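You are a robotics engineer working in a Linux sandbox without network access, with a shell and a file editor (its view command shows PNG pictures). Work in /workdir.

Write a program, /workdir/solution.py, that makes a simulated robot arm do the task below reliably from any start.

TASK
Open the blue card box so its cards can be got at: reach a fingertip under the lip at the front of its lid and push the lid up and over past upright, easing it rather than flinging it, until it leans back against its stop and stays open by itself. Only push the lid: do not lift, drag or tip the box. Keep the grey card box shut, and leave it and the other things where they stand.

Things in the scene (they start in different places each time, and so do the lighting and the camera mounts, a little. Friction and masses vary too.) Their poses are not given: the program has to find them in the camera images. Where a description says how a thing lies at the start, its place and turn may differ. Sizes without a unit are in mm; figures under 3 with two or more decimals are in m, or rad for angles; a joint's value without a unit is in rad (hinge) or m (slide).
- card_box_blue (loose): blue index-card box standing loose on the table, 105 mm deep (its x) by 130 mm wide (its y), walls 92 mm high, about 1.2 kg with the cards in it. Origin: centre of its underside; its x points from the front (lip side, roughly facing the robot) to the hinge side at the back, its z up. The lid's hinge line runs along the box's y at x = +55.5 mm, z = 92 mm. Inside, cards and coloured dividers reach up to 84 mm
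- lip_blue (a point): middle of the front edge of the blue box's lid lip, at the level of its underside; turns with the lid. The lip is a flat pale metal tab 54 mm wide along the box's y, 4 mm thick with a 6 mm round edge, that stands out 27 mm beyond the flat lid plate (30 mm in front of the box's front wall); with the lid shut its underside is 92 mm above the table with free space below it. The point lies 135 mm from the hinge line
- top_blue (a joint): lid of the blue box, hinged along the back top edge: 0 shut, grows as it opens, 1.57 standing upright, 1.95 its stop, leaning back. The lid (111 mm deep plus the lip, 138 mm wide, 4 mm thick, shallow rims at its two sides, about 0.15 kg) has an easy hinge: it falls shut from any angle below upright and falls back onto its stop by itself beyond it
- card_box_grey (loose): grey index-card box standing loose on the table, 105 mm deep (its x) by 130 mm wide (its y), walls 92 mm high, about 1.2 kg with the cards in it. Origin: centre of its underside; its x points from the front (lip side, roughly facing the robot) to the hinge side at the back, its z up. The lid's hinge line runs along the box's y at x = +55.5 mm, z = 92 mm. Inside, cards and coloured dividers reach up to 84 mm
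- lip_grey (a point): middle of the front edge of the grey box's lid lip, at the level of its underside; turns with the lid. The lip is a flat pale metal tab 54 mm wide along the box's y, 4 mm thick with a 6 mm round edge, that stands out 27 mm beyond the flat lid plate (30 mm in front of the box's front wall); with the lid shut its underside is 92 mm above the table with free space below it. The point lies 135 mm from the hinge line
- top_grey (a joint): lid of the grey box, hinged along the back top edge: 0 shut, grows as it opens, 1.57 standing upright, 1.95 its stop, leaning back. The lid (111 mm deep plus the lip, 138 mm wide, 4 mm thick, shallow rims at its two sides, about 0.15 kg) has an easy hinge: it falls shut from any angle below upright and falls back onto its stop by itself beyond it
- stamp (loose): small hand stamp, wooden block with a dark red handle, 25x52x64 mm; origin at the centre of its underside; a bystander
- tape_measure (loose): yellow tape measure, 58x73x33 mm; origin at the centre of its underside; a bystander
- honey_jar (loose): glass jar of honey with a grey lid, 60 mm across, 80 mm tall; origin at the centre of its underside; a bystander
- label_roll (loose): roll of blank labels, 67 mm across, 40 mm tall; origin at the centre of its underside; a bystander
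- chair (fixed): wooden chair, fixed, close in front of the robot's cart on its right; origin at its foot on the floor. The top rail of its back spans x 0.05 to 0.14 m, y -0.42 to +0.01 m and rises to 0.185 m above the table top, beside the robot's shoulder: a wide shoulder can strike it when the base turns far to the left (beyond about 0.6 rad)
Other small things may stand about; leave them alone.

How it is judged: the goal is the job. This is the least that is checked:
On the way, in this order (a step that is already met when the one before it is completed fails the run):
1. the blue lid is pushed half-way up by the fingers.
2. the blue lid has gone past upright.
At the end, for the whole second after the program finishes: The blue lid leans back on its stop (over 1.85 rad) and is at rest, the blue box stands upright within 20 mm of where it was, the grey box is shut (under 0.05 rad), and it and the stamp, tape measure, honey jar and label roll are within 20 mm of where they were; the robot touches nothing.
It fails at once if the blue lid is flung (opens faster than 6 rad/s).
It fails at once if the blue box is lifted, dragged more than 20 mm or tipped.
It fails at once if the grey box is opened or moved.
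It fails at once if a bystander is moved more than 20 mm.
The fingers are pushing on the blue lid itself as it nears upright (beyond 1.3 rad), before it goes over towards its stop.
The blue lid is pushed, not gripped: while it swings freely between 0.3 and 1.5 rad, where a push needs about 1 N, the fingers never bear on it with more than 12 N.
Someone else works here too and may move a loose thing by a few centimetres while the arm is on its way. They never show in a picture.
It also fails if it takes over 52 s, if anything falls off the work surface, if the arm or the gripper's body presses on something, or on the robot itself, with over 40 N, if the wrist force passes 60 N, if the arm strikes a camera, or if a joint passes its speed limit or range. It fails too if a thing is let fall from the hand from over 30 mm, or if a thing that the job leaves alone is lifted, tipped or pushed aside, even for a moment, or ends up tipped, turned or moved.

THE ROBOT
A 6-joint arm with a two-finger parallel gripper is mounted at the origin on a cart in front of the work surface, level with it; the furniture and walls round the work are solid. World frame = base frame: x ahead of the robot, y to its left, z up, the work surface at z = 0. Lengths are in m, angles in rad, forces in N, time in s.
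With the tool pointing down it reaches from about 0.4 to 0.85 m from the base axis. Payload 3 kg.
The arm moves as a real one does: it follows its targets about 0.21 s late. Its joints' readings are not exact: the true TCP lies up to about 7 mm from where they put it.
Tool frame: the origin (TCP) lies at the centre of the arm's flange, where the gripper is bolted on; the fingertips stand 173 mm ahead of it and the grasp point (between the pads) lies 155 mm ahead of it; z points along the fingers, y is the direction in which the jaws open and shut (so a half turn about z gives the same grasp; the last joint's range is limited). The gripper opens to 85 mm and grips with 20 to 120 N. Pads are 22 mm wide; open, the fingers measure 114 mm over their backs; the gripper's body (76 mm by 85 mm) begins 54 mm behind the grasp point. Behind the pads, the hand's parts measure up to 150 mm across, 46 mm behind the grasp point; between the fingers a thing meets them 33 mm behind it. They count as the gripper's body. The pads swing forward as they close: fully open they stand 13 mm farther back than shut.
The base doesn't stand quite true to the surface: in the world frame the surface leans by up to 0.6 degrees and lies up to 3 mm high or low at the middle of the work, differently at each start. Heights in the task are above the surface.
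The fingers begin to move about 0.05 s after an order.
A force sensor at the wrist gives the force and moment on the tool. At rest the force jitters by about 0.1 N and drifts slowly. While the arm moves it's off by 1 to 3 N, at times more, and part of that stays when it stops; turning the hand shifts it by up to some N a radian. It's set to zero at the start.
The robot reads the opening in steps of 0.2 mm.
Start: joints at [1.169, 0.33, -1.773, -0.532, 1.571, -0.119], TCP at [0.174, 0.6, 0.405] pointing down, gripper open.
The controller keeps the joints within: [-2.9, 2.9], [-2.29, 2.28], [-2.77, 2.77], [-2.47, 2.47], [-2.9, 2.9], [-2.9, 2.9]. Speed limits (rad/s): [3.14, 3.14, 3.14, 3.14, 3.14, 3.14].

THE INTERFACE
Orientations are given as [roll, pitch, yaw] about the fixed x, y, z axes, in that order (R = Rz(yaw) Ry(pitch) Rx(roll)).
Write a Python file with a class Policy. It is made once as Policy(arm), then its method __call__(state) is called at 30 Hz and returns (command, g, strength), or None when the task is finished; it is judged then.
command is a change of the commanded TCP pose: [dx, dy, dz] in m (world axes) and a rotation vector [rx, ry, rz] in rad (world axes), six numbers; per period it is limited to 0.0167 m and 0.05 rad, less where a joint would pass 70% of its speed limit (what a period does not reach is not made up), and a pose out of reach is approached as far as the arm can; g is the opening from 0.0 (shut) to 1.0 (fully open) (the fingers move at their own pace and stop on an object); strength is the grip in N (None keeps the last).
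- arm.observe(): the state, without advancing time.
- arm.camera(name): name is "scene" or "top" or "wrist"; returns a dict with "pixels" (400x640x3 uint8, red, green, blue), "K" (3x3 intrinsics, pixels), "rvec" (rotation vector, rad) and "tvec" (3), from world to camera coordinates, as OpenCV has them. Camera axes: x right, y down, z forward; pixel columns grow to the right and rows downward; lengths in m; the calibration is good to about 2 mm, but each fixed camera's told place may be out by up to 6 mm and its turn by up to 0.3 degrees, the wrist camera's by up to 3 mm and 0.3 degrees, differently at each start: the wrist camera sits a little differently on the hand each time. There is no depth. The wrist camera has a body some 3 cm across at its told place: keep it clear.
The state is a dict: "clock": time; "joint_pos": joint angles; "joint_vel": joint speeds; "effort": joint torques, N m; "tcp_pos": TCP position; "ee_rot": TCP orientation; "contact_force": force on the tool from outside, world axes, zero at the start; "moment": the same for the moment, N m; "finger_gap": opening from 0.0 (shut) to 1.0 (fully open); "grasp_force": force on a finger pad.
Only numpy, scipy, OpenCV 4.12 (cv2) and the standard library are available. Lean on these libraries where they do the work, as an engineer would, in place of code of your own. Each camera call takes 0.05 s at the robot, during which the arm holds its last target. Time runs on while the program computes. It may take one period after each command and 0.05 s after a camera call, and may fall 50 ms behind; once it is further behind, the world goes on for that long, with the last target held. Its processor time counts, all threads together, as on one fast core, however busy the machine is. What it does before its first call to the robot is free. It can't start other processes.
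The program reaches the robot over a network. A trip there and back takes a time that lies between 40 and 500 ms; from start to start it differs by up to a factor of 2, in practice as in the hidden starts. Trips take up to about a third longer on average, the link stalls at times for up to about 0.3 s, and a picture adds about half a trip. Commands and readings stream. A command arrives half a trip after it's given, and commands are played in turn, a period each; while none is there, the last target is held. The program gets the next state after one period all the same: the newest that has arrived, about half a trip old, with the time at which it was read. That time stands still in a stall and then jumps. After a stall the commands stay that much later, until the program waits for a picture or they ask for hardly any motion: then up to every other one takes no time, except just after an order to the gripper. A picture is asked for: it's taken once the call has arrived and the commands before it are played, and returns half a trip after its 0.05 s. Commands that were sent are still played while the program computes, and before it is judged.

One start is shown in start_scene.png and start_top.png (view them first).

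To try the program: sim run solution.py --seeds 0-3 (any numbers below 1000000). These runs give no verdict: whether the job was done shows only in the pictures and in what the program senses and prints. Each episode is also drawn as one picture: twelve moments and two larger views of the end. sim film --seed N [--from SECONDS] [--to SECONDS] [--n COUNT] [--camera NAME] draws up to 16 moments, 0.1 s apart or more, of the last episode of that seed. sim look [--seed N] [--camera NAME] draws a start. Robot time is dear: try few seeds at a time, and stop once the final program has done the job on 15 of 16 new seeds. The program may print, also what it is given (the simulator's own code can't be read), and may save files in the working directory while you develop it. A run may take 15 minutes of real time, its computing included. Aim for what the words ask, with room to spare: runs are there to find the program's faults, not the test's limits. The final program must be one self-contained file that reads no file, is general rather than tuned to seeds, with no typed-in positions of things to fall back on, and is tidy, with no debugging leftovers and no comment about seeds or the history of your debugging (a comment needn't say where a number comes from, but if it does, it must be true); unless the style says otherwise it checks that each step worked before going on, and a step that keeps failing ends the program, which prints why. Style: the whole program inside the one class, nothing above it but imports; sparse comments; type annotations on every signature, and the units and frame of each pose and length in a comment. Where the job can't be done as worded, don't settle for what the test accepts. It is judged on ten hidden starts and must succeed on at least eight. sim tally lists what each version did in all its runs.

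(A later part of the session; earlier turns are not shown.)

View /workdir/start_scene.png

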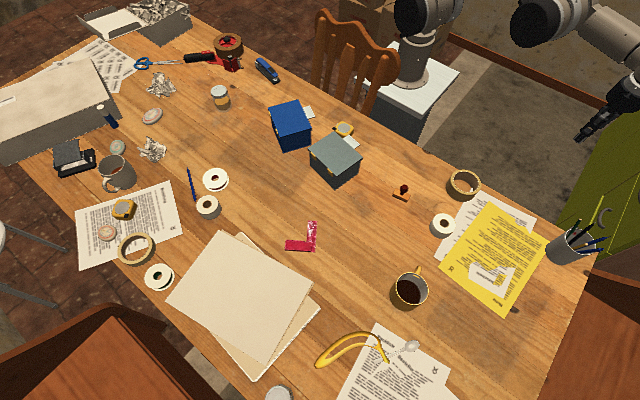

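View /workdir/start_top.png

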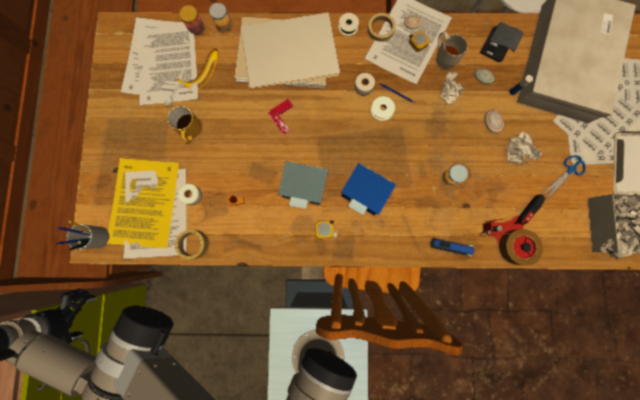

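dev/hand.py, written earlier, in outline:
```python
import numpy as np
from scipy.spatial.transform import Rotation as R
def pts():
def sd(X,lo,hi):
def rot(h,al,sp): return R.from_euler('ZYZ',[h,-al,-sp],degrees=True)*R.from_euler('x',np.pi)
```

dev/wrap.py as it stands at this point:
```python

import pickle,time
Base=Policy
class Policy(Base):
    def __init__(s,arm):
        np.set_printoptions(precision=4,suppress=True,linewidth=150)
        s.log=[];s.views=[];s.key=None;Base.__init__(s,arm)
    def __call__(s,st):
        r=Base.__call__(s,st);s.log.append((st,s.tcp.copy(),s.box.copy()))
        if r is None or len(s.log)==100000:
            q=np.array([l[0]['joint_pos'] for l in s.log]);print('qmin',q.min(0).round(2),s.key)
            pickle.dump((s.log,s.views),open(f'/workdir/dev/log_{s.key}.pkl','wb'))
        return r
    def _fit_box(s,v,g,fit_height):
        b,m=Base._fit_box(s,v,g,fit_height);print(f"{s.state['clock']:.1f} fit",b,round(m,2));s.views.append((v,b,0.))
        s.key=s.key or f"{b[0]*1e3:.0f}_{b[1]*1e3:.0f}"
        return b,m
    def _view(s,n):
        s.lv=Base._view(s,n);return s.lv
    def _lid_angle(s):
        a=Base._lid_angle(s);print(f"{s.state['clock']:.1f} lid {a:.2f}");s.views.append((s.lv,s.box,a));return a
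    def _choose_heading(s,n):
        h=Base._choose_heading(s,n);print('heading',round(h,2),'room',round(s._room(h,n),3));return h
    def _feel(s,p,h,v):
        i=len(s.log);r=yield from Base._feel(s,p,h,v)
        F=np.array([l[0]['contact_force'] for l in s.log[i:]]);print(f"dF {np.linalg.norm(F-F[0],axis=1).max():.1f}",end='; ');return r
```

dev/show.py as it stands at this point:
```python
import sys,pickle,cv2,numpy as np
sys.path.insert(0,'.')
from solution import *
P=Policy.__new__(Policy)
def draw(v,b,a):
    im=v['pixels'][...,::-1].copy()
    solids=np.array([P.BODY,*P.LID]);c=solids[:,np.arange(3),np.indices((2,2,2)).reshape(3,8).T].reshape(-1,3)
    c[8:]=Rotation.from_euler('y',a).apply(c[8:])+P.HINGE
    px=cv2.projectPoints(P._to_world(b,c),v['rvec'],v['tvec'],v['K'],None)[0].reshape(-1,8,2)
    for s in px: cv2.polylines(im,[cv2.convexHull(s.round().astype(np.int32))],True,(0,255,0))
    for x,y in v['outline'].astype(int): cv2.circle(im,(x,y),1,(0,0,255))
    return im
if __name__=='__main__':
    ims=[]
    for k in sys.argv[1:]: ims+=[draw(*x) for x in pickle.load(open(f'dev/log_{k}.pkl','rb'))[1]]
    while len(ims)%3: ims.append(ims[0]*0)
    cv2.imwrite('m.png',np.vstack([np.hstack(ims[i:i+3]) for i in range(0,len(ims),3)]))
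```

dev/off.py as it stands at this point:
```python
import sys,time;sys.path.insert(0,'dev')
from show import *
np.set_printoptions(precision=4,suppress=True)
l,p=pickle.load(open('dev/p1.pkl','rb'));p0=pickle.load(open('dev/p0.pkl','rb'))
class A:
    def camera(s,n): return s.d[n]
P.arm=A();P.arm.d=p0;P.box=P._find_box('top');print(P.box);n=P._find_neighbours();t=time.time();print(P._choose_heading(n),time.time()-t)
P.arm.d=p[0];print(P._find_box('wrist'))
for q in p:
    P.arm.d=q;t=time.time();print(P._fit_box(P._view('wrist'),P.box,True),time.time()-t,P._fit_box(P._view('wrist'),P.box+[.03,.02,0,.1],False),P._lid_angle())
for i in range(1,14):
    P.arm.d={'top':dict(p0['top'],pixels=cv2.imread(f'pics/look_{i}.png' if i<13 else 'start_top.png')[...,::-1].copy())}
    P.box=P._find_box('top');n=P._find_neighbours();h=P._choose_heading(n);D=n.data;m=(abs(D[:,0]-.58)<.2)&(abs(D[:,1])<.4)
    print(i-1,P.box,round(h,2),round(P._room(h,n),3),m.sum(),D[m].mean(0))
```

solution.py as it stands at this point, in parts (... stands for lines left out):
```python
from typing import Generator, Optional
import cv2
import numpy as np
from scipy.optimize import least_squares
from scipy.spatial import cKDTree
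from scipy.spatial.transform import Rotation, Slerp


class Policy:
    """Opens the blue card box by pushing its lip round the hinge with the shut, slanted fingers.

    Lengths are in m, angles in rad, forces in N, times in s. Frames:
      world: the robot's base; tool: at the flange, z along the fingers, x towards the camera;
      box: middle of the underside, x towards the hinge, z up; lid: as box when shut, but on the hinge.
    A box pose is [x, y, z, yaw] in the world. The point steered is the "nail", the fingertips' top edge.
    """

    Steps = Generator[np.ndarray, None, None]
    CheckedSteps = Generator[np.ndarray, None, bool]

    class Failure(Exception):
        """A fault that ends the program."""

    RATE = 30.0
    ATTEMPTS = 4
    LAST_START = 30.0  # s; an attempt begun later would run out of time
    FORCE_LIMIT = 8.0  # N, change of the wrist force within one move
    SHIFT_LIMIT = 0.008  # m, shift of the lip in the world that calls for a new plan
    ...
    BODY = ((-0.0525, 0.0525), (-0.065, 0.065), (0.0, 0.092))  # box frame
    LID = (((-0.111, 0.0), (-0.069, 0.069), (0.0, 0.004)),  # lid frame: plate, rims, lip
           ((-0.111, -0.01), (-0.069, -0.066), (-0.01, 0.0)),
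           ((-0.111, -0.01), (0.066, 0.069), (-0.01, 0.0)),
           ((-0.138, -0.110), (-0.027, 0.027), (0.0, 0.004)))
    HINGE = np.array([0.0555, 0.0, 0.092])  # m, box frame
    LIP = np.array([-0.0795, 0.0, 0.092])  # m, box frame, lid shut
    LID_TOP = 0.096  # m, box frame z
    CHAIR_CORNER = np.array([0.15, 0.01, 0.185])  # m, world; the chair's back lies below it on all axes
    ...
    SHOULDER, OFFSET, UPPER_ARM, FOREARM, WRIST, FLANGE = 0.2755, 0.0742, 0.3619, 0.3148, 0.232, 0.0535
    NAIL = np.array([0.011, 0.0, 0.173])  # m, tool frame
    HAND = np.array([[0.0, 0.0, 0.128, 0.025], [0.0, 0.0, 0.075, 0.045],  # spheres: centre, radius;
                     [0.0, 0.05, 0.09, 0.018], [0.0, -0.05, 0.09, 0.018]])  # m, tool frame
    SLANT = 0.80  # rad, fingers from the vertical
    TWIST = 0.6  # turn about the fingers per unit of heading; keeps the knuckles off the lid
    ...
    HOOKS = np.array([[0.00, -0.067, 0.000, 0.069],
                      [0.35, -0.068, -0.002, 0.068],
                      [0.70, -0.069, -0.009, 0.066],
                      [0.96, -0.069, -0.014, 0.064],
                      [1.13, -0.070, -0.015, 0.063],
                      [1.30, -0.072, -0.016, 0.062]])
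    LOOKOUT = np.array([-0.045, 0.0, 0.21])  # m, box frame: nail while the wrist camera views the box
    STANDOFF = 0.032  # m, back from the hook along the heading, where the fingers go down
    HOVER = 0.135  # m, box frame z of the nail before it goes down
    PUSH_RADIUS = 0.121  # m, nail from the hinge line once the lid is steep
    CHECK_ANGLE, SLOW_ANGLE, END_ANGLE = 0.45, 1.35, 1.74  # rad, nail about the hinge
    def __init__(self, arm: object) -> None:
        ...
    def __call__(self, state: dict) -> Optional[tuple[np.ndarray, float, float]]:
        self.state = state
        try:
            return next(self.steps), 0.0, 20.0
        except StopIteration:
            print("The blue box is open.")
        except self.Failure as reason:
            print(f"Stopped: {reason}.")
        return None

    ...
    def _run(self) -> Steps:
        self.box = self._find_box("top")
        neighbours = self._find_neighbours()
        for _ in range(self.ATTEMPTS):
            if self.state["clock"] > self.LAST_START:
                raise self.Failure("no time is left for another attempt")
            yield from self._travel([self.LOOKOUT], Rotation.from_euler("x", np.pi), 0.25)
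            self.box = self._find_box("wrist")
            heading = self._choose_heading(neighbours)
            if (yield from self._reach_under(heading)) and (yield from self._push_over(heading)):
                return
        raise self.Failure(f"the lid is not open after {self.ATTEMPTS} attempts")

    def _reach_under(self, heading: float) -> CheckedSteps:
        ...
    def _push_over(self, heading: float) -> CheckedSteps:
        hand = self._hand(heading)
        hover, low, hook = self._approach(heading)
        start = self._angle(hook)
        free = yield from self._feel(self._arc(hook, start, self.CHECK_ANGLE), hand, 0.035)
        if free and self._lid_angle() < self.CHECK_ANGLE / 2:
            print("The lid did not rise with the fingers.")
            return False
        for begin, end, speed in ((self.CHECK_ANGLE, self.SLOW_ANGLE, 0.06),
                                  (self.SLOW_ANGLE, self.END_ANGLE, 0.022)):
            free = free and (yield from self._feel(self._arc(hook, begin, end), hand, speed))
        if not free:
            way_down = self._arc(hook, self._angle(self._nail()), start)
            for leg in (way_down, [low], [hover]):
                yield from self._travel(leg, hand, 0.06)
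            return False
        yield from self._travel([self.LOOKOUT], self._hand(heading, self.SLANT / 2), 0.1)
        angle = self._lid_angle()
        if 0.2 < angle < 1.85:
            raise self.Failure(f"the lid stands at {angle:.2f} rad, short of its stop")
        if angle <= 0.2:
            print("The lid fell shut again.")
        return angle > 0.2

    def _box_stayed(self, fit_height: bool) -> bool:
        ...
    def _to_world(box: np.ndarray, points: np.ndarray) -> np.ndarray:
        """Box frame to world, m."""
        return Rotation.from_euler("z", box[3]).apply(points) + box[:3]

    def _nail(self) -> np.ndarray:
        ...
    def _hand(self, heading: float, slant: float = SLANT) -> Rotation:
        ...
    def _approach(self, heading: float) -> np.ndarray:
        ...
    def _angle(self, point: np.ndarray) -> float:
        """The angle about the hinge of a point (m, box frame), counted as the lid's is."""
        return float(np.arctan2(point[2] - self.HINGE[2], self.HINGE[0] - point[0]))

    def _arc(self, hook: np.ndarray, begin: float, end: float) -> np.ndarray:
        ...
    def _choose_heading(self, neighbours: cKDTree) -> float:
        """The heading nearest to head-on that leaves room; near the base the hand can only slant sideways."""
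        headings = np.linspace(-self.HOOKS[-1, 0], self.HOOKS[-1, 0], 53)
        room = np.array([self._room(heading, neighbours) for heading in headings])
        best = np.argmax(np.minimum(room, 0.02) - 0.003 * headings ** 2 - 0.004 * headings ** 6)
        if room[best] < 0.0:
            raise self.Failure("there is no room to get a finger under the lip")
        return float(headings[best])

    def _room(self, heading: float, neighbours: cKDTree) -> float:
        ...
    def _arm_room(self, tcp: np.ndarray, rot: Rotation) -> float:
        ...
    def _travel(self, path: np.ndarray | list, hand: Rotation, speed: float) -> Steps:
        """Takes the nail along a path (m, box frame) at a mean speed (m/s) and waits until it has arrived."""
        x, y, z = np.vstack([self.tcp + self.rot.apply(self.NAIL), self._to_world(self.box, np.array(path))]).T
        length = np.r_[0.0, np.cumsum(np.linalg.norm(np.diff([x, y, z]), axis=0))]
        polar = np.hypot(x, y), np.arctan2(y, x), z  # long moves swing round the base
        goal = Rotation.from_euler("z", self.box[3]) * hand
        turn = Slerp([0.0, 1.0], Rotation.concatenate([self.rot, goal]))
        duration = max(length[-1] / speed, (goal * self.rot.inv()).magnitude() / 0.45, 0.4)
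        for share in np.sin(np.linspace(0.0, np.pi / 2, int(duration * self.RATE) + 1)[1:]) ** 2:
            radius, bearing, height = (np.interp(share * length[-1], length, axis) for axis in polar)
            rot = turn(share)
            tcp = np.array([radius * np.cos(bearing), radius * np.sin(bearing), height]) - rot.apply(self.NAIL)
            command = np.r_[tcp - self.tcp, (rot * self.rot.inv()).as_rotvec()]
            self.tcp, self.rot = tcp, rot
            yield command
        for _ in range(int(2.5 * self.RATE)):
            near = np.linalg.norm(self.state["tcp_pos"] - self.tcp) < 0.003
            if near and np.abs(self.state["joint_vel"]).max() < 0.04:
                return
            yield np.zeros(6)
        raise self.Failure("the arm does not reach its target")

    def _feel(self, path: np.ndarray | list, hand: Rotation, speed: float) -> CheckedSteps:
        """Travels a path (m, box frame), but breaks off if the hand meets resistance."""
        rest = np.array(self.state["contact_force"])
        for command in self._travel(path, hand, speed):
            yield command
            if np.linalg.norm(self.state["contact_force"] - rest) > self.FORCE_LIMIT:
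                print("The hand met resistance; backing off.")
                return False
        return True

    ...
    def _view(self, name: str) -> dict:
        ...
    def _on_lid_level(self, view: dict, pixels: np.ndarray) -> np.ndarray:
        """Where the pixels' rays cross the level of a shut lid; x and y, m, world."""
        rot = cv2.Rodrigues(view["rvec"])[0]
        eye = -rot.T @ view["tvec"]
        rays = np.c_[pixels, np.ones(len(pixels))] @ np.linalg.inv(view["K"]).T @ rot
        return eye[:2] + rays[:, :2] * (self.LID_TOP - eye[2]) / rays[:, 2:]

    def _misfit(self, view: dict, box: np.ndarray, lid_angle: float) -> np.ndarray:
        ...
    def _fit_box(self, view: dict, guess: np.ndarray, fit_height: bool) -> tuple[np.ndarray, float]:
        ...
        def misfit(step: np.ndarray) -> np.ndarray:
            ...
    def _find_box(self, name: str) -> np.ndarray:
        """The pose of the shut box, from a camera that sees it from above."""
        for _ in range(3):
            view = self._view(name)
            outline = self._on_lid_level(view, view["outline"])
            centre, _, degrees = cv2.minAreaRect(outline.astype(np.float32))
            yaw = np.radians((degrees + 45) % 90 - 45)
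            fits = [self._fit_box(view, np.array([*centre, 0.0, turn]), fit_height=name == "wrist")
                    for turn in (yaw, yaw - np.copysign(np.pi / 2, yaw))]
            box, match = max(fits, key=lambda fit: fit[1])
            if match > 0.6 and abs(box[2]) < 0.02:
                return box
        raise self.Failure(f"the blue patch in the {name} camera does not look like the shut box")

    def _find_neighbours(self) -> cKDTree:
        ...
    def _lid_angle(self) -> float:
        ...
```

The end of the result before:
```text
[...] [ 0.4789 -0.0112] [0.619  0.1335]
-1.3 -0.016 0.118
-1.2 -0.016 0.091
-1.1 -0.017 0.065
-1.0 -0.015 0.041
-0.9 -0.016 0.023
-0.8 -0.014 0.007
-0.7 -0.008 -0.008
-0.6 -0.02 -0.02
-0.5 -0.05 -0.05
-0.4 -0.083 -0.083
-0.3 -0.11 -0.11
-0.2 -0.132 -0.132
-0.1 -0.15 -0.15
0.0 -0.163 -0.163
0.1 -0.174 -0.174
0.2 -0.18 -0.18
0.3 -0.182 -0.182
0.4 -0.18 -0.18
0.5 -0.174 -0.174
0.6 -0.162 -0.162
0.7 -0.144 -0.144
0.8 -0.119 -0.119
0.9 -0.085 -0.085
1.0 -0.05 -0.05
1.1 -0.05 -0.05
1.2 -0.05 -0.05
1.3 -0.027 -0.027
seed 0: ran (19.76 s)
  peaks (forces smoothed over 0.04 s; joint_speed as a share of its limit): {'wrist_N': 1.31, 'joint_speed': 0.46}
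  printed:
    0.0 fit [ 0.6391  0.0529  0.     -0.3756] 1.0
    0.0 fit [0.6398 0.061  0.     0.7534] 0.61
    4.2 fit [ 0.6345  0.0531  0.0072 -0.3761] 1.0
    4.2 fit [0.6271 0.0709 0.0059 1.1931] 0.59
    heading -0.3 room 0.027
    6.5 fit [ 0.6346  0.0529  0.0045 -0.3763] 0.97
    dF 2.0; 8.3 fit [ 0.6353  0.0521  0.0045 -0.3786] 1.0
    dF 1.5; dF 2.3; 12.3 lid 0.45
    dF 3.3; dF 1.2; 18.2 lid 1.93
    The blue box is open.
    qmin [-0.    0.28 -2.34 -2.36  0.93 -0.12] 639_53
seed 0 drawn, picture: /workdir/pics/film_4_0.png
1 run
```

```bash
cd /workdir; python3 dev/show.py 639_53
```

View /workdir/pics/film_4_0.png

View /workdir/m.png

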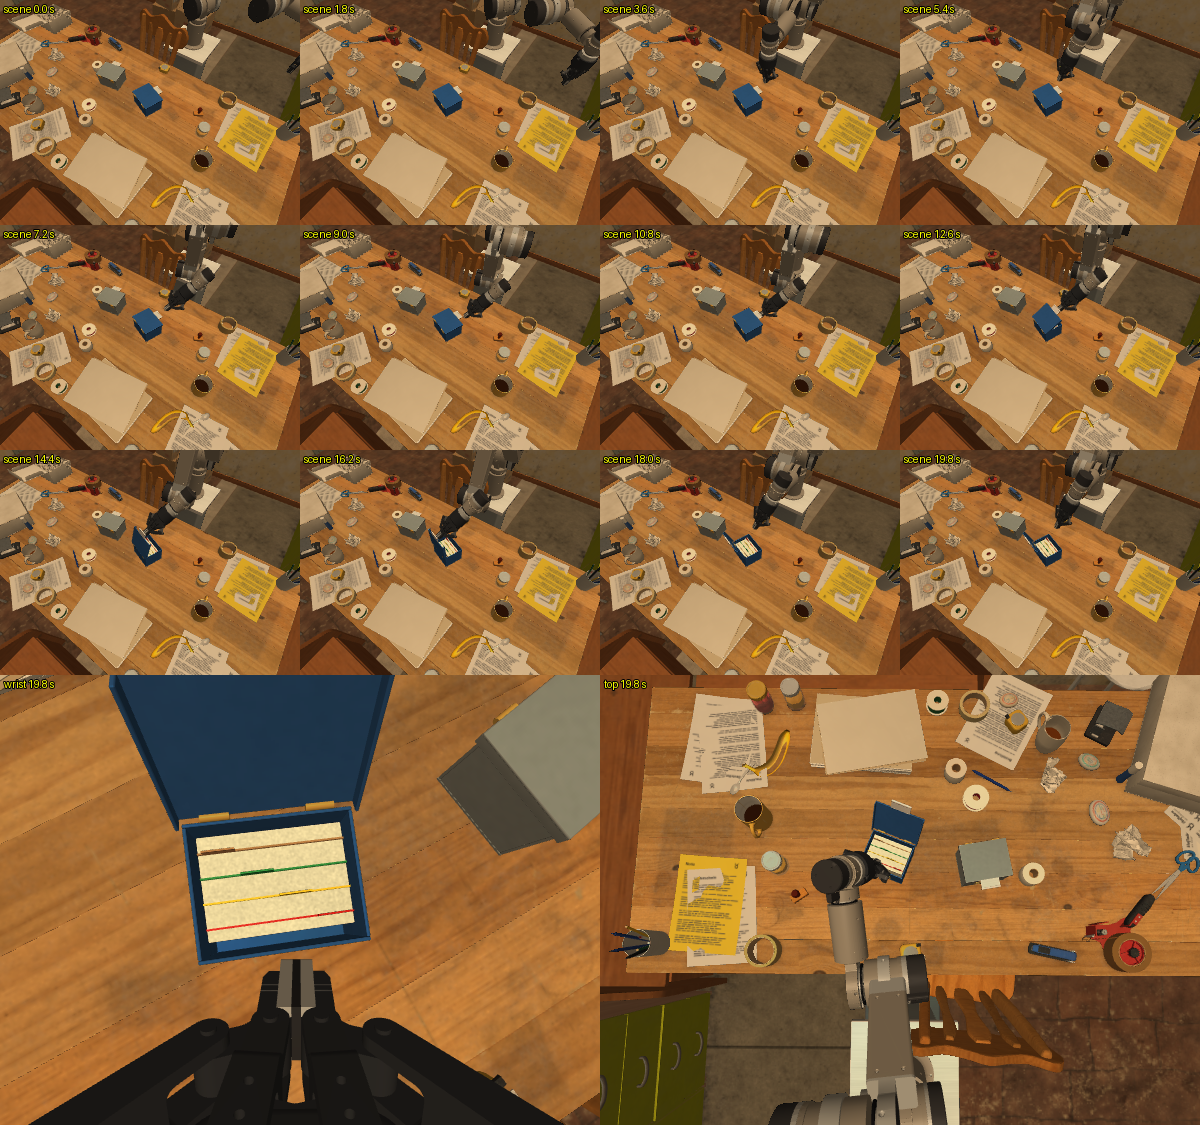

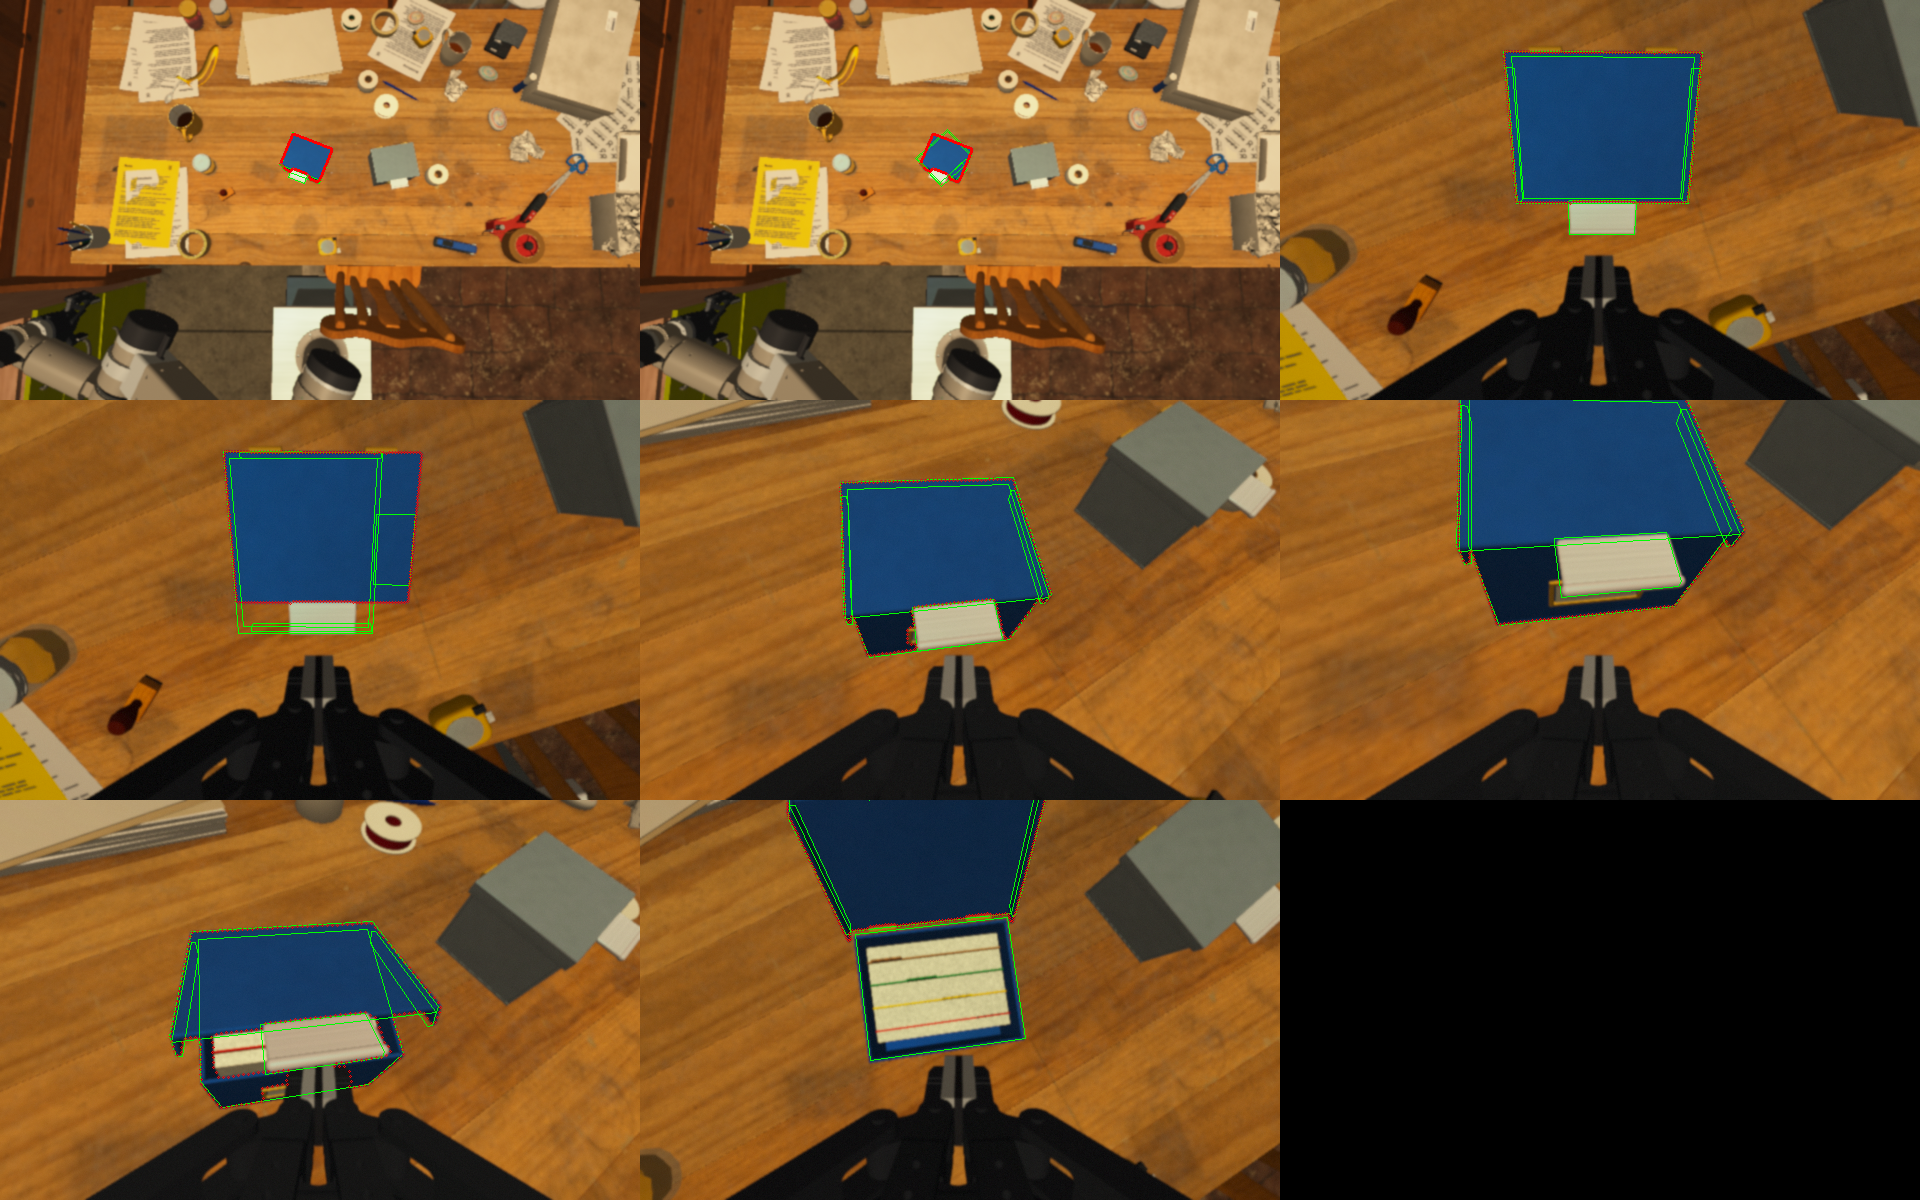

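```bash
cd /workdir; cat > solution.py <<'E'
from typing import Generator, NamedTuple, Optional

import cv2
import numpy as np
from scipy.optimize import least_squares
from scipy.spatial.transform import Rotation, Slerp


class Policy:
    """Opens the blue card box by pushing its lip round the hinge with the shut, slanted fingers.

    Lengths are in m, angles in rad, forces in N, times in s. Frames:
      world: the robot's base; tool: at the flange, z along the fingers, x towards the camera;
      box: middle of the underside, x towards the hinge, z up; lid: as box when shut, but on the hinge.
    A box pose is [x, y, z, yaw] in the world. The point steered is the "nail", the fingertips' top edge.
    """

    Steps = Generator[np.ndarray, None, None]
    CheckedSteps = Generator[np.ndarray, None, bool]

    class Failure(Exception):
        """A fault that ends the program."""

    class Reach(NamedTuple):
        hand: Rotation  # tool to box frame
        hover: np.ndarray  # nail above its way in; m, box frame
        low: np.ndarray  # nail before the lip; m, box frame
        hook: np.ndarray  # nail under the lip; m, box frame

    RATE = 30.0
    ATTEMPTS = 4
    LAST_START = 28.0  # s; an attempt begun later could run out of time
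    FORCE_LIMIT = 8.0  # N, change of the wrist force within one move
    SHIFT_LIMIT = 0.008  # m, shift of the lip in the world that calls for a new plan
    LEAST_ROOM, AMPLE_ROOM = 0.003, 0.02  # m, clearance

    # Solids are (x range, y range, z range), m.
    BODY = ((-0.0525, 0.0525), (-0.065, 0.065), (0.0, 0.092))  # box frame
    LID = (((-0.111, 0.0), (-0.069, 0.069), (0.0, 0.004)),  # lid frame: plate, rims, lip
           ((-0.111, -0.005), (-0.069, -0.066), (-0.01, 0.0)),
           ((-0.111, -0.005), (0.066, 0.069), (-0.01, 0.0)),
           ((-0.138, -0.110), (-0.027, 0.027), (0.0, 0.004)))
    HINGE = np.array([0.0555, 0.0, 0.092])  # m, box frame
    LIP = np.array([-0.0795, 0.0, 0.092])  # m, box frame, lid shut
    LID_TOP = 0.096  # m, box frame z
    CHAIR_CORNER = np.array([0.145, 0.01, 0.185])  # m, world; the chair's rail lies below it on all axes

    # Arm, m: shoulder height, sideways offset of the arm's plane, then the links from the shoulder out.
    SHOULDER, OFFSET, UPPER_ARM, FOREARM, WRIST, FLANGE = 0.2755, 0.0742, 0.3619, 0.3148, 0.232, 0.0535
    NAIL = np.array([0.011, 0.0, 0.173])  # m, tool frame
    # Points along the underside of the shut hand: pads, knuckles, inner links, body; m, tool frame.
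    HAND = np.vstack([np.linspace(begin, end, 7) * [1, side, 1] for side in (-1, 1) for begin, end in (
        ((-0.011, 0.008, 0.173), (-0.012, 0.015, 0.140)), ((-0.014, 0.030, 0.127), (-0.014, 0.064, 0.085)),
        ((-0.020, 0.012, 0.135), (-0.020, 0.020, 0.100)), ((-0.038, 0.000, 0.101), (-0.038, 0.022, 0.101)),
        ((-0.038, 0.022, 0.101), (-0.024, 0.043, 0.101)), ((-0.038, 0.022, 0.101), (-0.038, 0.022, 0.050)))])

    SLANTS = (0.80, 0.72, 0.64, 0.56)  # rad, fingers from the vertical; the first hooks best
    TWIST = 0.6  # turn about the fingers per unit of heading; keeps the knuckles off the lid
    BEARING = 0.024  # m along the fingers, from the nail back to the spot that takes up the lip
    # Per heading of the fingers (rad, from the box's x): that spot's place below the lip (m, box frame).
    SPOTS = np.array([[0.00, -0.0840, 0.0000, 0.0855],
                      [0.35, -0.0840, -0.0080, 0.0845],
                      [0.70, -0.0820, -0.0200, 0.0825],
                      [0.96, -0.0790, -0.0280, 0.0805],
                      [1.13, -0.0775, -0.0305, 0.0795],
                      [1.30, -0.0765, -0.0325, 0.0785]])
    LOOKOUT = np.array([-0.05, 0.0, 0.22])  # m, box frame: nail while the wrist camera views the box
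    CLEAR = np.array([-0.01, 0.0, 0.25])  # m, box frame: nail at the end, clear of the open lid
    STANDOFF = 0.028  # m, level distance from the hook at which the fingers go down
    GLIDE = 0.010  # m, height that the nail loses on its way in
    HOVER = 0.135  # m, box frame z of the nail before it goes down
    PUSH_RADIUS = 0.121  # m, nail from the hinge line once the lid is steep
    CHECK_ANGLE, SLOW_ANGLE, END_ANGLE = 0.45, 1.25, 1.74  # rad, nail about the hinge

    def __init__(self, arm: object) -> None:
        self.arm = arm
        self.state = arm.observe()
        self.tcp = np.array(self.state["tcp_pos"])  # commanded; m, world
        self.rot = Rotation.from_euler("xyz", self.state["ee_rot"])  # commanded; tool to world
        self.box = np.zeros(4)  # the blue box's pose; m and rad, world
        self.grey: Optional[np.ndarray] = None  # the grey box's pose if it stands near; m and rad, world
        self.steps = self._run()

    def __call__(self, state: dict) -> Optional[tuple[np.ndarray, float, float]]:
        self.state = state
        try:
            return next(self.steps), 0.0, 20.0
        except StopIteration:
            print("The blue box is open.")
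        except self.Failure as reason:
            print(f"Stopped: {reason}.")
        return None

    # ---- The job

    def _run(self) -> Steps:
        self._survey("top")
        for _ in range(self.ATTEMPTS):
            if self.state["clock"] > self.LAST_START:
                raise self.Failure("no time is left for another attempt")
            yield from self._travel([self.LOOKOUT], Rotation.from_euler("x", np.pi), 0.25)
            self._survey("wrist")
            reach = self._choose_reach()
            if (yield from self._reach_under(reach)) and (yield from self._push_over(reach)):
                return
        raise self.Failure(f"the lid is not open after {self.ATTEMPTS} attempts")

    def _reach_under(self, reach: Reach) -> CheckedSteps:
        hand, hover, low, hook = reach
        yield from self._travel([hover], hand, 0.12)
        if not self._plan_holds(reach, fit_height=True):
            return False
        if (yield from self._feel([low], hand, 0.05)) and self._plan_holds(reach, fit_height=False):
            if (yield from self._feel([hook], hand, 0.025)) and self._plan_holds(reach, fit_height=False):
                return True
            yield from self._travel([low], hand, 0.05)
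        yield from self._travel([hover], hand, 0.08)
        return False

    def _push_over(self, reach: Reach) -> CheckedSteps:
        hand, hover, low, hook = reach
        start = self._angle(hook)
        free = yield from self._feel(self._arc(hook, start, self.CHECK_ANGLE), hand, 0.035)
        if free and self._lid_angle() < self.CHECK_ANGLE / 2:
            print("The lid did not rise with the fingers.")
            return False
        for begin, end, speed in ((self.CHECK_ANGLE, self.SLOW_ANGLE, 0.05),
                                  (self.SLOW_ANGLE, self.END_ANGLE, 0.022)):
            free = free and (yield from self._feel(self._arc(hook, begin, end), hand, speed))
        if not free:
            for leg in (self._arc(hook, self._angle(self._to_box(self.box, self._nail())), start), [low], [hover]):
                yield from self._travel(leg, hand, 0.06)
            return False
        yield from self._travel([self.CLEAR], hand, 0.08)
        angle = self._lid_angle()
        if angle < 0.2:
            print("The lid fell shut again.")
            return False
        if angle < 1.85:
            raise self.Failure(f"the lid stands at {angle:.2f} rad, short of its stop")
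        return True

    def _plan_holds(self, reach: Reach, fit_height: bool) -> bool:
        """Refines the boxes' poses with the wrist camera and tells whether the reach still suits them."""
        view = self.arm.camera("wrist")
        seen, match = self._fit_box(view, self._blue_outline(view), self.box, fit_height)
        shift = np.linalg.norm(self._to_world(seen, self.LIP) - self._to_world(self.box, self.LIP))
        if match < 0.4 or shift > self.SHIFT_LIMIT or abs(seen[3] - self.box[3]) > 0.06:
            print("The blue box is not where it was; looking again.")
            return False
        self.box = seen
        self._track_grey(view)
        if self._hand_room(reach) < self.LEAST_ROOM / 2:
            print("The grey box is in the way; looking again.")
            return False
        return True

    # ---- Planning

    @staticmethod
    def _to_world(box: np.ndarray, points: np.ndarray) -> np.ndarray:
        """Box frame to world, m."""
        return Rotation.from_euler("z", box[3]).apply(points) + box[:3]

    @staticmethod
    def _to_box(box: np.ndarray, points: np.ndarray) -> np.ndarray:
        """World to box frame, m."""
        return Rotation.from_euler("z", -box[3]).apply(points - box[:3])

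    def _angle(self, point: np.ndarray) -> float:
        """The angle about the hinge of a point (m, box frame), counted as the lid's is."""
        return float(np.arctan2(point[2] - self.HINGE[2], self.HINGE[0] - point[0]))

    def _arc(self, hook: np.ndarray, begin: float, end: float) -> np.ndarray:
        """The nail's path round the hinge, which edges in towards the middle of the lip; m, box frame."""
        angles = np.linspace(begin, end, 20)
        inward = np.interp(angles, [0.6, 1.3], [0.0, 1.0])
        radii = (1 - inward) * np.linalg.norm((hook - self.HINGE)[::2]) + inward * self.PUSH_RADIUS
        return self.HINGE + np.c_[-radii * np.cos(angles), hook[1] * (1 - inward / 2), radii * np.sin(angles)]

    def _reach(self, heading: float, slant: float) -> Reach:
        hand = Rotation.from_euler("ZYZ", [heading, -slant, -self.TWIST * heading]) * Rotation.from_euler("x", np.pi)
        spot = np.array([np.interp(abs(heading), self.SPOTS[:, 0], axis) for axis in self.SPOTS.T[1:]])
        hook = spot * [1.0, np.sign(heading), 1.0] + hand.apply([0.0, 0.0, self.BEARING])
        way_in = 0.7 * heading
        low = hook + [-self.STANDOFF * np.cos(way_in), -self.STANDOFF * np.sin(way_in), self.GLIDE]
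        return self.Reach(hand, np.array([low[0], low[1], self.HOVER]), low, hook)

    def _choose_reach(self) -> Reach:
        """The reach nearest to head-on that leaves room; near the base the hand can only slant sideways."""
        options = []
        for slant in self.SLANTS:
            for heading in np.linspace(-self.SPOTS[-1, 0], self.SPOTS[-1, 0], 53):
                reach = self._reach(heading, slant)
                room = min(self._hand_room(reach), self._arm_room(reach), self.AMPLE_ROOM)
                awkward = 0.003 * heading ** 2 + 0.002 * heading ** 6 + 0.02 * (self.SLANTS[0] - slant)
                if room > self.LEAST_ROOM:
                    options.append((room - awkward, reach))
        if not options:
            raise self.Failure("there is no room to get a finger under the lip")
        return max(options, key=lambda option: option[0])[1]

    def _hand_room(self, reach: Reach) -> float:
        """The least distance (m) from the hand to the grey box on the way in."""
        if self.grey is None:
            return np.inf
        hand = reach.hand.apply(self.HAND - self.NAIL)
        swept = np.vstack([hand + nail for nail in np.linspace(reach.low, reach.hook, 3)])
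        points = self._to_box(self.grey, self._to_world(self.box, swept))[:, None]
        solids = np.array([self.BODY, *(self.LID + self.HINGE[:, None])])
        return float(np.linalg.norm(points - np.clip(points, solids[..., 0], solids[..., 1]), axis=-1).min())

    def _arm_room(self, reach: Reach) -> float:
        """The least room (m) to the chair, the base and the limits of joints 3 and 4 over the whole job."""
        arc = self._arc(reach.hook, self._angle(reach.hook), self.END_ANGLE)
        nails = self._to_world(self.box, np.vstack([reach.hover, reach.low, arc, self.CLEAR]))
        rot = Rotation.from_euler("z", self.box[3]) * reach.hand
        along = rot.apply([0.0, 0.0, 1.0])
        x, y, z = (nails - rot.apply(self.NAIL) - self.FLANGE * along).T
        span = np.sqrt(x ** 2 + y ** 2 - self.OFFSET ** 2)
        base = Rotation.from_euler("z", (np.arctan2(y, x) - np.arctan2(self.OFFSET, span))[:, None])
        ahead, _, up = base.inv().apply(along).T
        pitch = np.arctan2(ahead, -up)
        # Joint 4 from the shoulder, in the arm's plane; m.
        out, rise = span - self.WRIST * np.cos(pitch), z - self.WRIST * np.sin(pitch) - self.SHOULDER
        upper, fore = self.UPPER_ARM, self.FOREARM
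        elbow = np.arccos(np.clip((out ** 2 + rise ** 2 - upper ** 2 - fore ** 2) / (2 * upper * fore), -1, 1))
        shoulder = np.arctan2(out, rise) - np.arctan2(fore * np.sin(elbow), upper + fore * np.cos(elbow))
        wrist = shoulder + elbow + pitch - np.pi / 2
        # Joint 4's housing is a drum of radius 0.05 m; these are points on its axis, m, world.
        drum = np.array([base.apply(np.c_[out, np.full_like(out, side), rise + self.SHOULDER])
                         for side in (-0.07, 0.01, 0.09)])
        chair = np.linalg.norm(np.maximum(drum - self.CHAIR_CORNER, 0.0), axis=-1) - 0.05
        return min(chair.min(), out.min() - 0.13, fore * (2.77 - elbow.max()), self.WRIST * (2.47 - wrist.max()))

    # ---- Motion

    def _nail(self) -> np.ndarray:
        """The commanded nail; m, world."""
        return self.tcp + self.rot.apply(self.NAIL)

    def _travel(self, path: np.ndarray | list, hand: Rotation, speed: float) -> Steps:
        """Takes the nail along a path (m, box frame) at a mean speed (m/s) and waits until it has arrived."""
        x, y, z = np.vstack([self._nail(), self._to_world(self.box, np.array(path))]).T
        length = np.r_[0.0, np.cumsum(np.linalg.norm(np.diff([x, y, z]), axis=0))]
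        polar = np.hypot(x, y), np.arctan2(y, x), z  # long moves swing round the base
        goal = Rotation.from_euler("z", self.box[3]) * hand
        turn = Slerp([0.0, 1.0], Rotation.concatenate([self.rot, goal]))
        duration = max(length[-1] / speed, (goal * self.rot.inv()).magnitude() / 0.45, 0.5)
        for share in np.sin(np.linspace(0.0, np.pi / 2, int(duration * self.RATE) + 1)[1:]) ** 2:
            radius, bearing, height = (np.interp(share * length[-1], length, axis) for axis in polar)
            rot = turn(share)
            tcp = np.array([radius * np.cos(bearing), radius * np.sin(bearing), height]) - rot.apply(self.NAIL)
            command = np.r_[tcp - self.tcp, (rot * self.rot.inv()).as_rotvec()]
            self.tcp, self.rot = tcp, rot
            yield command
        for _ in range(int(2.5 * self.RATE)):
            near = np.linalg.norm(self.state["tcp_pos"] - self.tcp) < 0.003
            if near and np.abs(self.state["joint_vel"]).max() < 0.04:
                return
            yield np.zeros(6)
        raise self.Failure("the arm does not reach its target")

    def _feel(self, path: np.ndarray | list, hand: Rotation, speed: float) -> CheckedSteps:
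        """Travels a path (m, box frame), but breaks off if the hand meets resistance."""
        rest = np.array(self.state["contact_force"])
        for command in self._travel(path, hand, speed):
            yield command
            if np.linalg.norm(self.state["contact_force"] - rest) > self.FORCE_LIMIT:
                print("The hand met resistance; backing off.")
                return False
        return True

    # ---- Vision

    @staticmethod
    def _outline(mask: np.ndarray, patches: list) -> np.ndarray:
        """The patches' edge pixels, without those on the picture's border."""
        pixels = np.vstack([np.empty((0, 1, 2)), *patches])[:, 0]
        return pixels[((pixels > 0) & (pixels < np.array(mask.shape[::-1]) - 1)).all(axis=1)]

    def _blue_outline(self, view: dict) -> np.ndarray:
        """The edge pixels of the largest group of blue patches."""
        red, green, blue = cv2.split(cv2.blur(view["pixels"], (3, 3)).astype(np.float32))
        tint = blue - red
        core = ((tint > 0.22 * (blue + red) + 4) & (blue > green)).astype(np.uint8)
        core = cv2.morphologyEx(core, cv2.MORPH_OPEN, np.ones((3, 3), np.uint8))
        # A blurred edge lies where the tint is half-way between those of its two sides.
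        window = np.ones((7, 7), np.uint8)
        bluer = 2 * tint > cv2.dilate(tint, window) + cv2.erode(tint, window)
        mask = core | (cv2.dilate(core, np.ones((5, 5), np.uint8)) & bluer)
        groups = cv2.connectedComponents(cv2.dilate(mask, window))[1]
        sizes = np.bincount(groups[mask > 0], minlength=1)
        if sizes.max() < 500:
            raise self.Failure("the camera shows no blue box")
        mask &= groups == sizes.argmax()
        return self._outline(mask, list(cv2.findContours(mask, cv2.RETR_EXTERNAL, cv2.CHAIN_APPROX_NONE)[0]))

    @staticmethod
    def _grey_mask(view: dict) -> np.ndarray:
        hsv = cv2.cvtColor(cv2.blur(view["pixels"], (3, 3)), cv2.COLOR_RGB2HSV)
        mask = cv2.inRange(hsv, (0, 0, 35), (180, 115, 255))
        return cv2.morphologyEx(mask, cv2.MORPH_OPEN, cv2.getStructuringElement(cv2.MORPH_ELLIPSE, (7, 7)))

    def _on_lid_level(self, view: dict, pixels: np.ndarray) -> np.ndarray:
        """Where the pixels' rays cross the level of a shut lid; x and y, m, world."""
        rot = cv2.Rodrigues(view["rvec"])[0]
        eye = -rot.T @ view["tvec"]
        rays = np.c_[pixels, np.ones(len(pixels))] @ np.linalg.inv(view["K"]).T @ rot
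        return eye[:2] + rays[:, :2] * (self.LID_TOP - eye[2]) / rays[:, 2:]

    def _misfit(self, view: dict, outline: np.ndarray, box: np.ndarray, lid_angle: float) -> np.ndarray:
        """The signed distance (pixels) from each point of an outline to that of the modelled box or its lip."""
        solids = np.array([self.BODY, *self.LID])
        corners = solids[:, np.arange(3), np.indices((2, 2, 2)).reshape(3, 8).T].reshape(-1, 3)
        corners[8:] = Rotation.from_euler("y", lid_angle).apply(corners[8:]) + self.HINGE
        pixels = cv2.projectPoints(self._to_world(box, corners), view["rvec"], view["tvec"], view["K"], None)[0]
        distances = []
        for solid in pixels.reshape(-1, 8, 2):
            hull = solid[cv2.convexHull(solid.astype(np.float32), returnPoints=False)[:, 0]]
            normals = (np.roll(hull, -1, axis=0) - hull)[:, ::-1] * [1.0, -1.0]
            normals /= np.linalg.norm(normals, axis=1, keepdims=True)
            distances.append((outline @ normals.T - (hull * normals).sum(axis=1)).max(axis=1))
        past_box, into_lip = np.min(distances[:-1], axis=0), -distances[-1]
        nearer = np.where(np.abs(past_box) < np.abs(into_lip), past_box, into_lip)
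        return nearer + 0.5  # an outline's pixels lie just inside the true edge

    def _fit_box(self, view: dict, outline: np.ndarray, guess: np.ndarray,
                 fit_height: bool) -> tuple[np.ndarray, float]:
        """The pose (m and rad, world) of a shut box near a guess, and the share of the outline it explains."""
        outline = outline[::1 + len(outline) // 250]
        axes = np.diag([0.01, 0.01, 0.01, 0.1])[[0, 1, 2, 3] if fit_height else [0, 1, 3]]

        def misfit(step: np.ndarray) -> np.ndarray:
            return self._misfit(view, outline, guess + step @ axes, 0.0)

        step = np.zeros(len(axes))
        for scale in (6.0, 1.0):
            step = least_squares(misfit, step, loss="cauchy", f_scale=scale, ftol=1e-4, max_nfev=30).x
        return guess + step @ axes, float(np.mean(np.abs(misfit(step)) < 2.5))

    def _survey(self, name: str) -> None:
        """Finds the shut boxes with a camera that sees them from above."""
        for _ in range(3):
            view = self.arm.camera(name)
            outline = self._blue_outline(view)
            centre, _, degrees = cv2.minAreaRect(self._on_lid_level(view, outline).astype(np.float32))
            yaw = np.radians((degrees + 45) % 90 - 45)
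            fits = [self._fit_box(view, outline, np.array([*centre, 0.0, turn]), fit_height=name == "wrist")
                    for turn in (yaw, yaw - np.copysign(np.pi / 2, yaw))]
            box, match = max(fits, key=lambda fit: fit[1])
            if match > 0.65 and abs(box[2]) < 0.025:
                self.box = box
                (self._find_grey if name == "top" else self._track_grey)(view)
                return
        raise self.Failure(f"the blue patch in the {name} camera does not look like the shut box")

    def _find_grey(self, view: dict) -> None:
        """Tries each broad grey patch within 0.35 m of the blue box as the grey box."""
        broad = cv2.erode(self._grey_mask(view), np.ones((19, 19), np.uint8))
        centres = self._on_lid_level(view, cv2.connectedComponentsWithStats(broad)[3][1:])
        near = centres[np.linalg.norm(centres - self.box[:2], axis=1) < 0.35]
        self._fit_grey(view, [np.array([*centre, 0.0, yaw]) for centre in near for yaw in (-0.3, 0.3)])

    def _track_grey(self, view: dict) -> None:
        if self.grey is not None:
            self.grey[2] = self.box[2]
            self._fit_grey(view, [self.grey])

    def _fit_grey(self, view: dict, guesses: list[np.ndarray]) -> None:
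        """Takes the best fit within 0.06 m of a guessed pose (m and rad, world), if any is convincing."""
        mask = self._grey_mask(view)
        patches = cv2.findContours(mask, cv2.RETR_EXTERNAL, cv2.CHAIN_APPROX_NONE)[0]
        outlines = [self._outline(mask, [patch]) for patch in patches]
        best = 0.55
        for guess in guesses:
            near = [pixels[np.linalg.norm(self._on_lid_level(view, pixels) - guess[:2], axis=1) < 0.14]
                    for pixels in outlines]
            outline = max(near, key=len, default=())
            if len(outline) > 100:
                box, match = self._fit_box(view, outline, guess, fit_height=False)
                if match > best and np.linalg.norm(box[:2] - guess[:2]) < 0.06 and abs(box[3] - guess[3]) < 0.6:
                    self.grey, best = box, match

    def _lid_angle(self) -> float:
        """The blue lid's angle that best explains the wrist camera's picture."""
        view = self.arm.camera("wrist")
        outline = self._blue_outline(view)[::4]
        angles = np.arange(0.0, 2.1, 0.025)
        costs = [np.log1p(self._misfit(view, outline, self.box, angle) ** 2 / 9).mean() for angle in angles]
        return float(angles[np.argmin(costs)])
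E
cat > dev/wrap.py <<'E'

import pickle,time
Base=Policy
class Policy(Base):
    def __init__(s,arm):
        np.set_printoptions(precision=4,suppress=True,linewidth=150)
        s.log=[];s.views=[];s.key=None;s.ms=[];Base.__init__(s,arm)
    def __call__(s,st):
        r=Base.__call__(s,st);s.log.append((st,s.tcp.copy(),s.box.copy()))
        if r is None:
            q=np.array([l[0]['joint_pos'] for l in s.log]);print('qmin',q.min(0).round(2)[2:4],s.key)
            pickle.dump((s.log,s.views),open(f'/workdir/dev/log_{s.key}.pkl','wb'))
        return r
    def note(s,t,a=0.):
        s.key=s.key or f"{s.box[0]*1e3:.0f}_{s.box[1]*1e3:.0f}"
        s.views.append((s.lv,s.box.copy(),a,None if s.grey is None else s.grey.copy()))
        if t=='lid': print(f"lid {a:.2f}",end='; ')
        else: print(f"{s.state['clock']:.1f}",t,s.box,'grey',s.grey,s.ms)
        s.ms=[]
    def _fit_box(s,*a,**k):
        b,m=Base._fit_box(s,*a,**k);s.ms.append(round(m,2));return b,m
    def _blue_outline(s,v):
        o=Base._blue_outline(s,v);s.lv=dict(v,outline=o);return o
    def _survey(s,n):
        try: Base._survey(s,n)
        finally: s.note(n)
    def _plan_holds(s,*a,**k):
        r=Base._plan_holds(s,*a,**k);s.note('chk');return r
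    def _lid_angle(s):
        a=Base._lid_angle(s);s.note('lid',a);return a
    def _choose_reach(s):
        r=Base._choose_reach(s);d=r.hand.apply([0,0,1]);print(f'heading {np.arctan2(d[1],d[0]):.2f} slant {np.arccos(-d[2]):.2f} room {s._hand_room(r):.3f} {s._arm_room(r):.3f}');return r
    def _feel(s,p,h,v):
        i=len(s.log);r=yield from Base._feel(s,p,h,v)
        F=np.array([l[0]['contact_force'] for l in s.log[i:]]);print(f"dF {np.linalg.norm(F-F[0],axis=1).max():.1f}",end='; ');return r
E
cat > dev/show.py <<'E'
import sys,pickle,cv2,numpy as np
sys.path.insert(0,'.')
from solution import *
P=Policy.__new__(Policy)
def draw(v,b,a,g):
    im=v['pixels'][...,::-1].copy()
    for bb,aa in ((b,a),(g,0)):
        if bb is None: continue
        solids=np.array([P.BODY,*P.LID]);c=solids[:,np.arange(3),np.indices((2,2,2)).reshape(3,8).T].reshape(-1,3)
        c[8:]=Rotation.from_euler('y',aa).apply(c[8:])+P.HINGE
        px=cv2.projectPoints(P._to_world(bb,c),v['rvec'],v['tvec'],v['K'],None)[0].reshape(-1,8,2)
        for s in px: cv2.polylines(im,[cv2.convexHull(s.round().astype(np.int32))],True,(0,255,0))
    for x,y in v['outline'][::4].astype(int): im[y,x]=(0,0,255)
    return im
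if __name__=='__main__':
    ims=[]
    for k in sys.argv[1:]: ims+=[draw(*x) for x in pickle.load(open(f'dev/log_{k}.pkl','rb'))[1][1:]]
    while len(ims)%3: ims.append(ims[0]*0)
    cv2.imwrite('m.png',np.vstack([np.hstack(ims[i:i+3]) for i in range(0,len(ims),3)]))
E
cat > dev/off.py <<'E'
import sys,time;sys.path.insert(0,'dev')
from show import *
import hand as H
np.set_printoptions(precision=3,suppress=True)
p0=pickle.load(open('dev/p0.pkl','rb'))
class A:
    def camera(s,n): return s.d[n]
P.arm=A()
def plan():
    try: r=P._choose_reach()
    except P.Failure: return np.array([0,0,-1,-1.])
    d=r.hand.apply([0,0,1]);return np.array([np.arctan2(d[1],d[0]),np.arccos(-d[2]),min(P._hand_room(r),1),P._arm_room(r)])
for i in range(1,14):
    P.arm.d={'top':dict(p0['top'],pixels=cv2.imread(f'pics/look_{i}.png' if i<13 else 'start_top.png')[...,::-1].copy())}
    P.grey=None;P._survey('top');t=time.time();print(i-1,P.box,P.grey,plan(),round(time.time()-t,2))
for sl in (.8,.64,.56):
  for h in (0,.5,.8,1.,1.15,1.3):
    r=P._reach(h,sl);Q=r.hand.apply(H.P-[11,0,0]);lip=lambda X:H.sd(X,[-82.5,-27,91],[55,27,97]).min()
    bx=lambda X:min(H.sd(X,[-55.5,-69,82],[55,69,96]).min(),H.sd(X,[-52.5,-65,0],[52,65,92]).min())
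    dn=[Q+1e3*n for n in np.linspace(r.hover,r.low,15)];inn=[Q+1e3*n for n in np.linspace(r.low,r.hook,8)];X=inn[-1]
    print(sl,h,f"down {min(min(lip(x),bx(x)) for x in dn):.0f} in-lip {min(map(lip,inn)):.1f} in-box {min(map(bx,inn)):.0f} hook {np.minimum(X[:,0]+82.5,27-abs(X[:,1])).max():.0f}")
g=np.random.default_rng(0);res=[]
def pose():
    x,y=g.uniform(.5,.66),g.uniform(-.29,.29);return np.array([x,y,0,.5*np.arctan2(y,x)+g.uniform(-.5,.5)])
while len(res)<400:
    P.box,P.grey=pose(),pose()
    if np.linalg.norm((P.box-P.grey)[:2])<.19: continue
    res.append(plan())
    if res[-1][2:].min()<.008: print(P.box,P.grey,res[-1])
res=np.array(res);print(np.unique(res[:,1].round(2),return_counts=True),np.percentile(abs(res[:,0]),[50,90,99]))
E
python3 dev/off.py
```

```text
0 [ 0.639  0.053  0.    -0.377] [ 0.622 -0.229  0.     0.151] [-0.3    0.8    0.247  0.03 ] 0.06
1 [ 0.63  -0.27   0.     0.251] None [0.6   0.8   1.    0.032] 0.04
2 [0.61  0.143 0.    0.102] [ 0.575 -0.051  0.     0.034] [-0.7    0.8    0.123  0.021] 0.06
3 [ 0.565 -0.288  0.    -0.357] [ 0.563  0.008  0.    -0.23 ] [-1.05   0.8    0.065  0.019] 0.06
4 [ 0.585  0.256  0.    -0.053] None [-0.3   0.8   1.    0.03] 0.05
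5 [ 0.634 -0.19   0.     0.127] [ 0.638  0.102  0.    -0.494] [0.8   0.8   0.249 0.029] 0.06
6 [0.594 0.111 0.    0.194] [ 0.665 -0.139  0.     0.253] [-0.95   0.8    0.213  0.036] 0.08
7 [ 0.617 -0.185  0.    -0.636] None [-0.4    0.8    1.     0.021] 0.05
8 [0.51  0.161 0.    0.168] None [-1.05   0.8    1.     0.021] 0.04
9 [ 0.62  -0.109  0.     0.153] [0.581 0.213 0.    0.156] [0.85  0.8   0.269 0.02 ] 0.06
10 [ 0.606  0.095  0.    -0.092] None [-0.6    0.8    1.     0.024] 0.04
11 [ 0.624  0.064  0.    -0.098] [ 0.575 -0.187  0.    -0.653] [-0.65   0.8    0.18   0.033] 0.06
12 [ 0.537 -0.144  0.    -0.533] [ 0.557  0.062  0.    -0.203] [-0.8    0.56   0.009  0.013] 0.06
0.8 0 down 12 in-lip 5.0 in-box 14 hook 16
0.8 0.5 down 10 in-lip 0.9 in-box 13 hook 16
0.8 0.8 down 8 in-lip 0.7 in-box 13 hook 14
0.8 1.0 down 10 in-lip 2.3 in-box 13 hook 13
0.8 1.15 down 11 in-lip 2.8 in-box 10 hook 12
0.8 1.3 down 12 in-lip 3.4 in-box 6 hook 11
0.64 0 down 15 in-lip 4.5 in-box 17 hook 13
0.64 0.5 down 12 in-lip 1.1 in-box 16 hook 13
0.64 0.8 down 11 in-lip 0.7 in-box 15 hook 12
0.64 1.0 down 12 in-lip 1.3 in-box 15 hook 11
0.64 1.15 down 13 in-lip 2.0 in-box 10 hook 10
0.64 1.3 down 14 in-lip 2.1 in-box 6 hook 9
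0.56 0 down 17 in-lip 4.2 in-box 19 hook 11
0.56 0.5 down 14 in-lip 1.4 in-box 18 hook 12
0.56 0.8 down 13 in-lip 0.6 in-box 17 hook 11
0.56 1.0 down 14 in-lip 0.9 in-box 14 hook 10
0.56 1.15 down 14 in-lip 0.9 in-box 9 hook 9
0.56 1.3 down 15 in-lip 1.1 in-box 5 hook 8
[ 0.553 -0.013  0.    -0.484] [0.524 0.182 0.    0.343] [-0.5    0.56   0.007  0.012]
(array([0.56, 0.64, 0.72, 0.8 ]), array([  5,   5,   6, 384])) [0.75 1.05 1.2 ]
```

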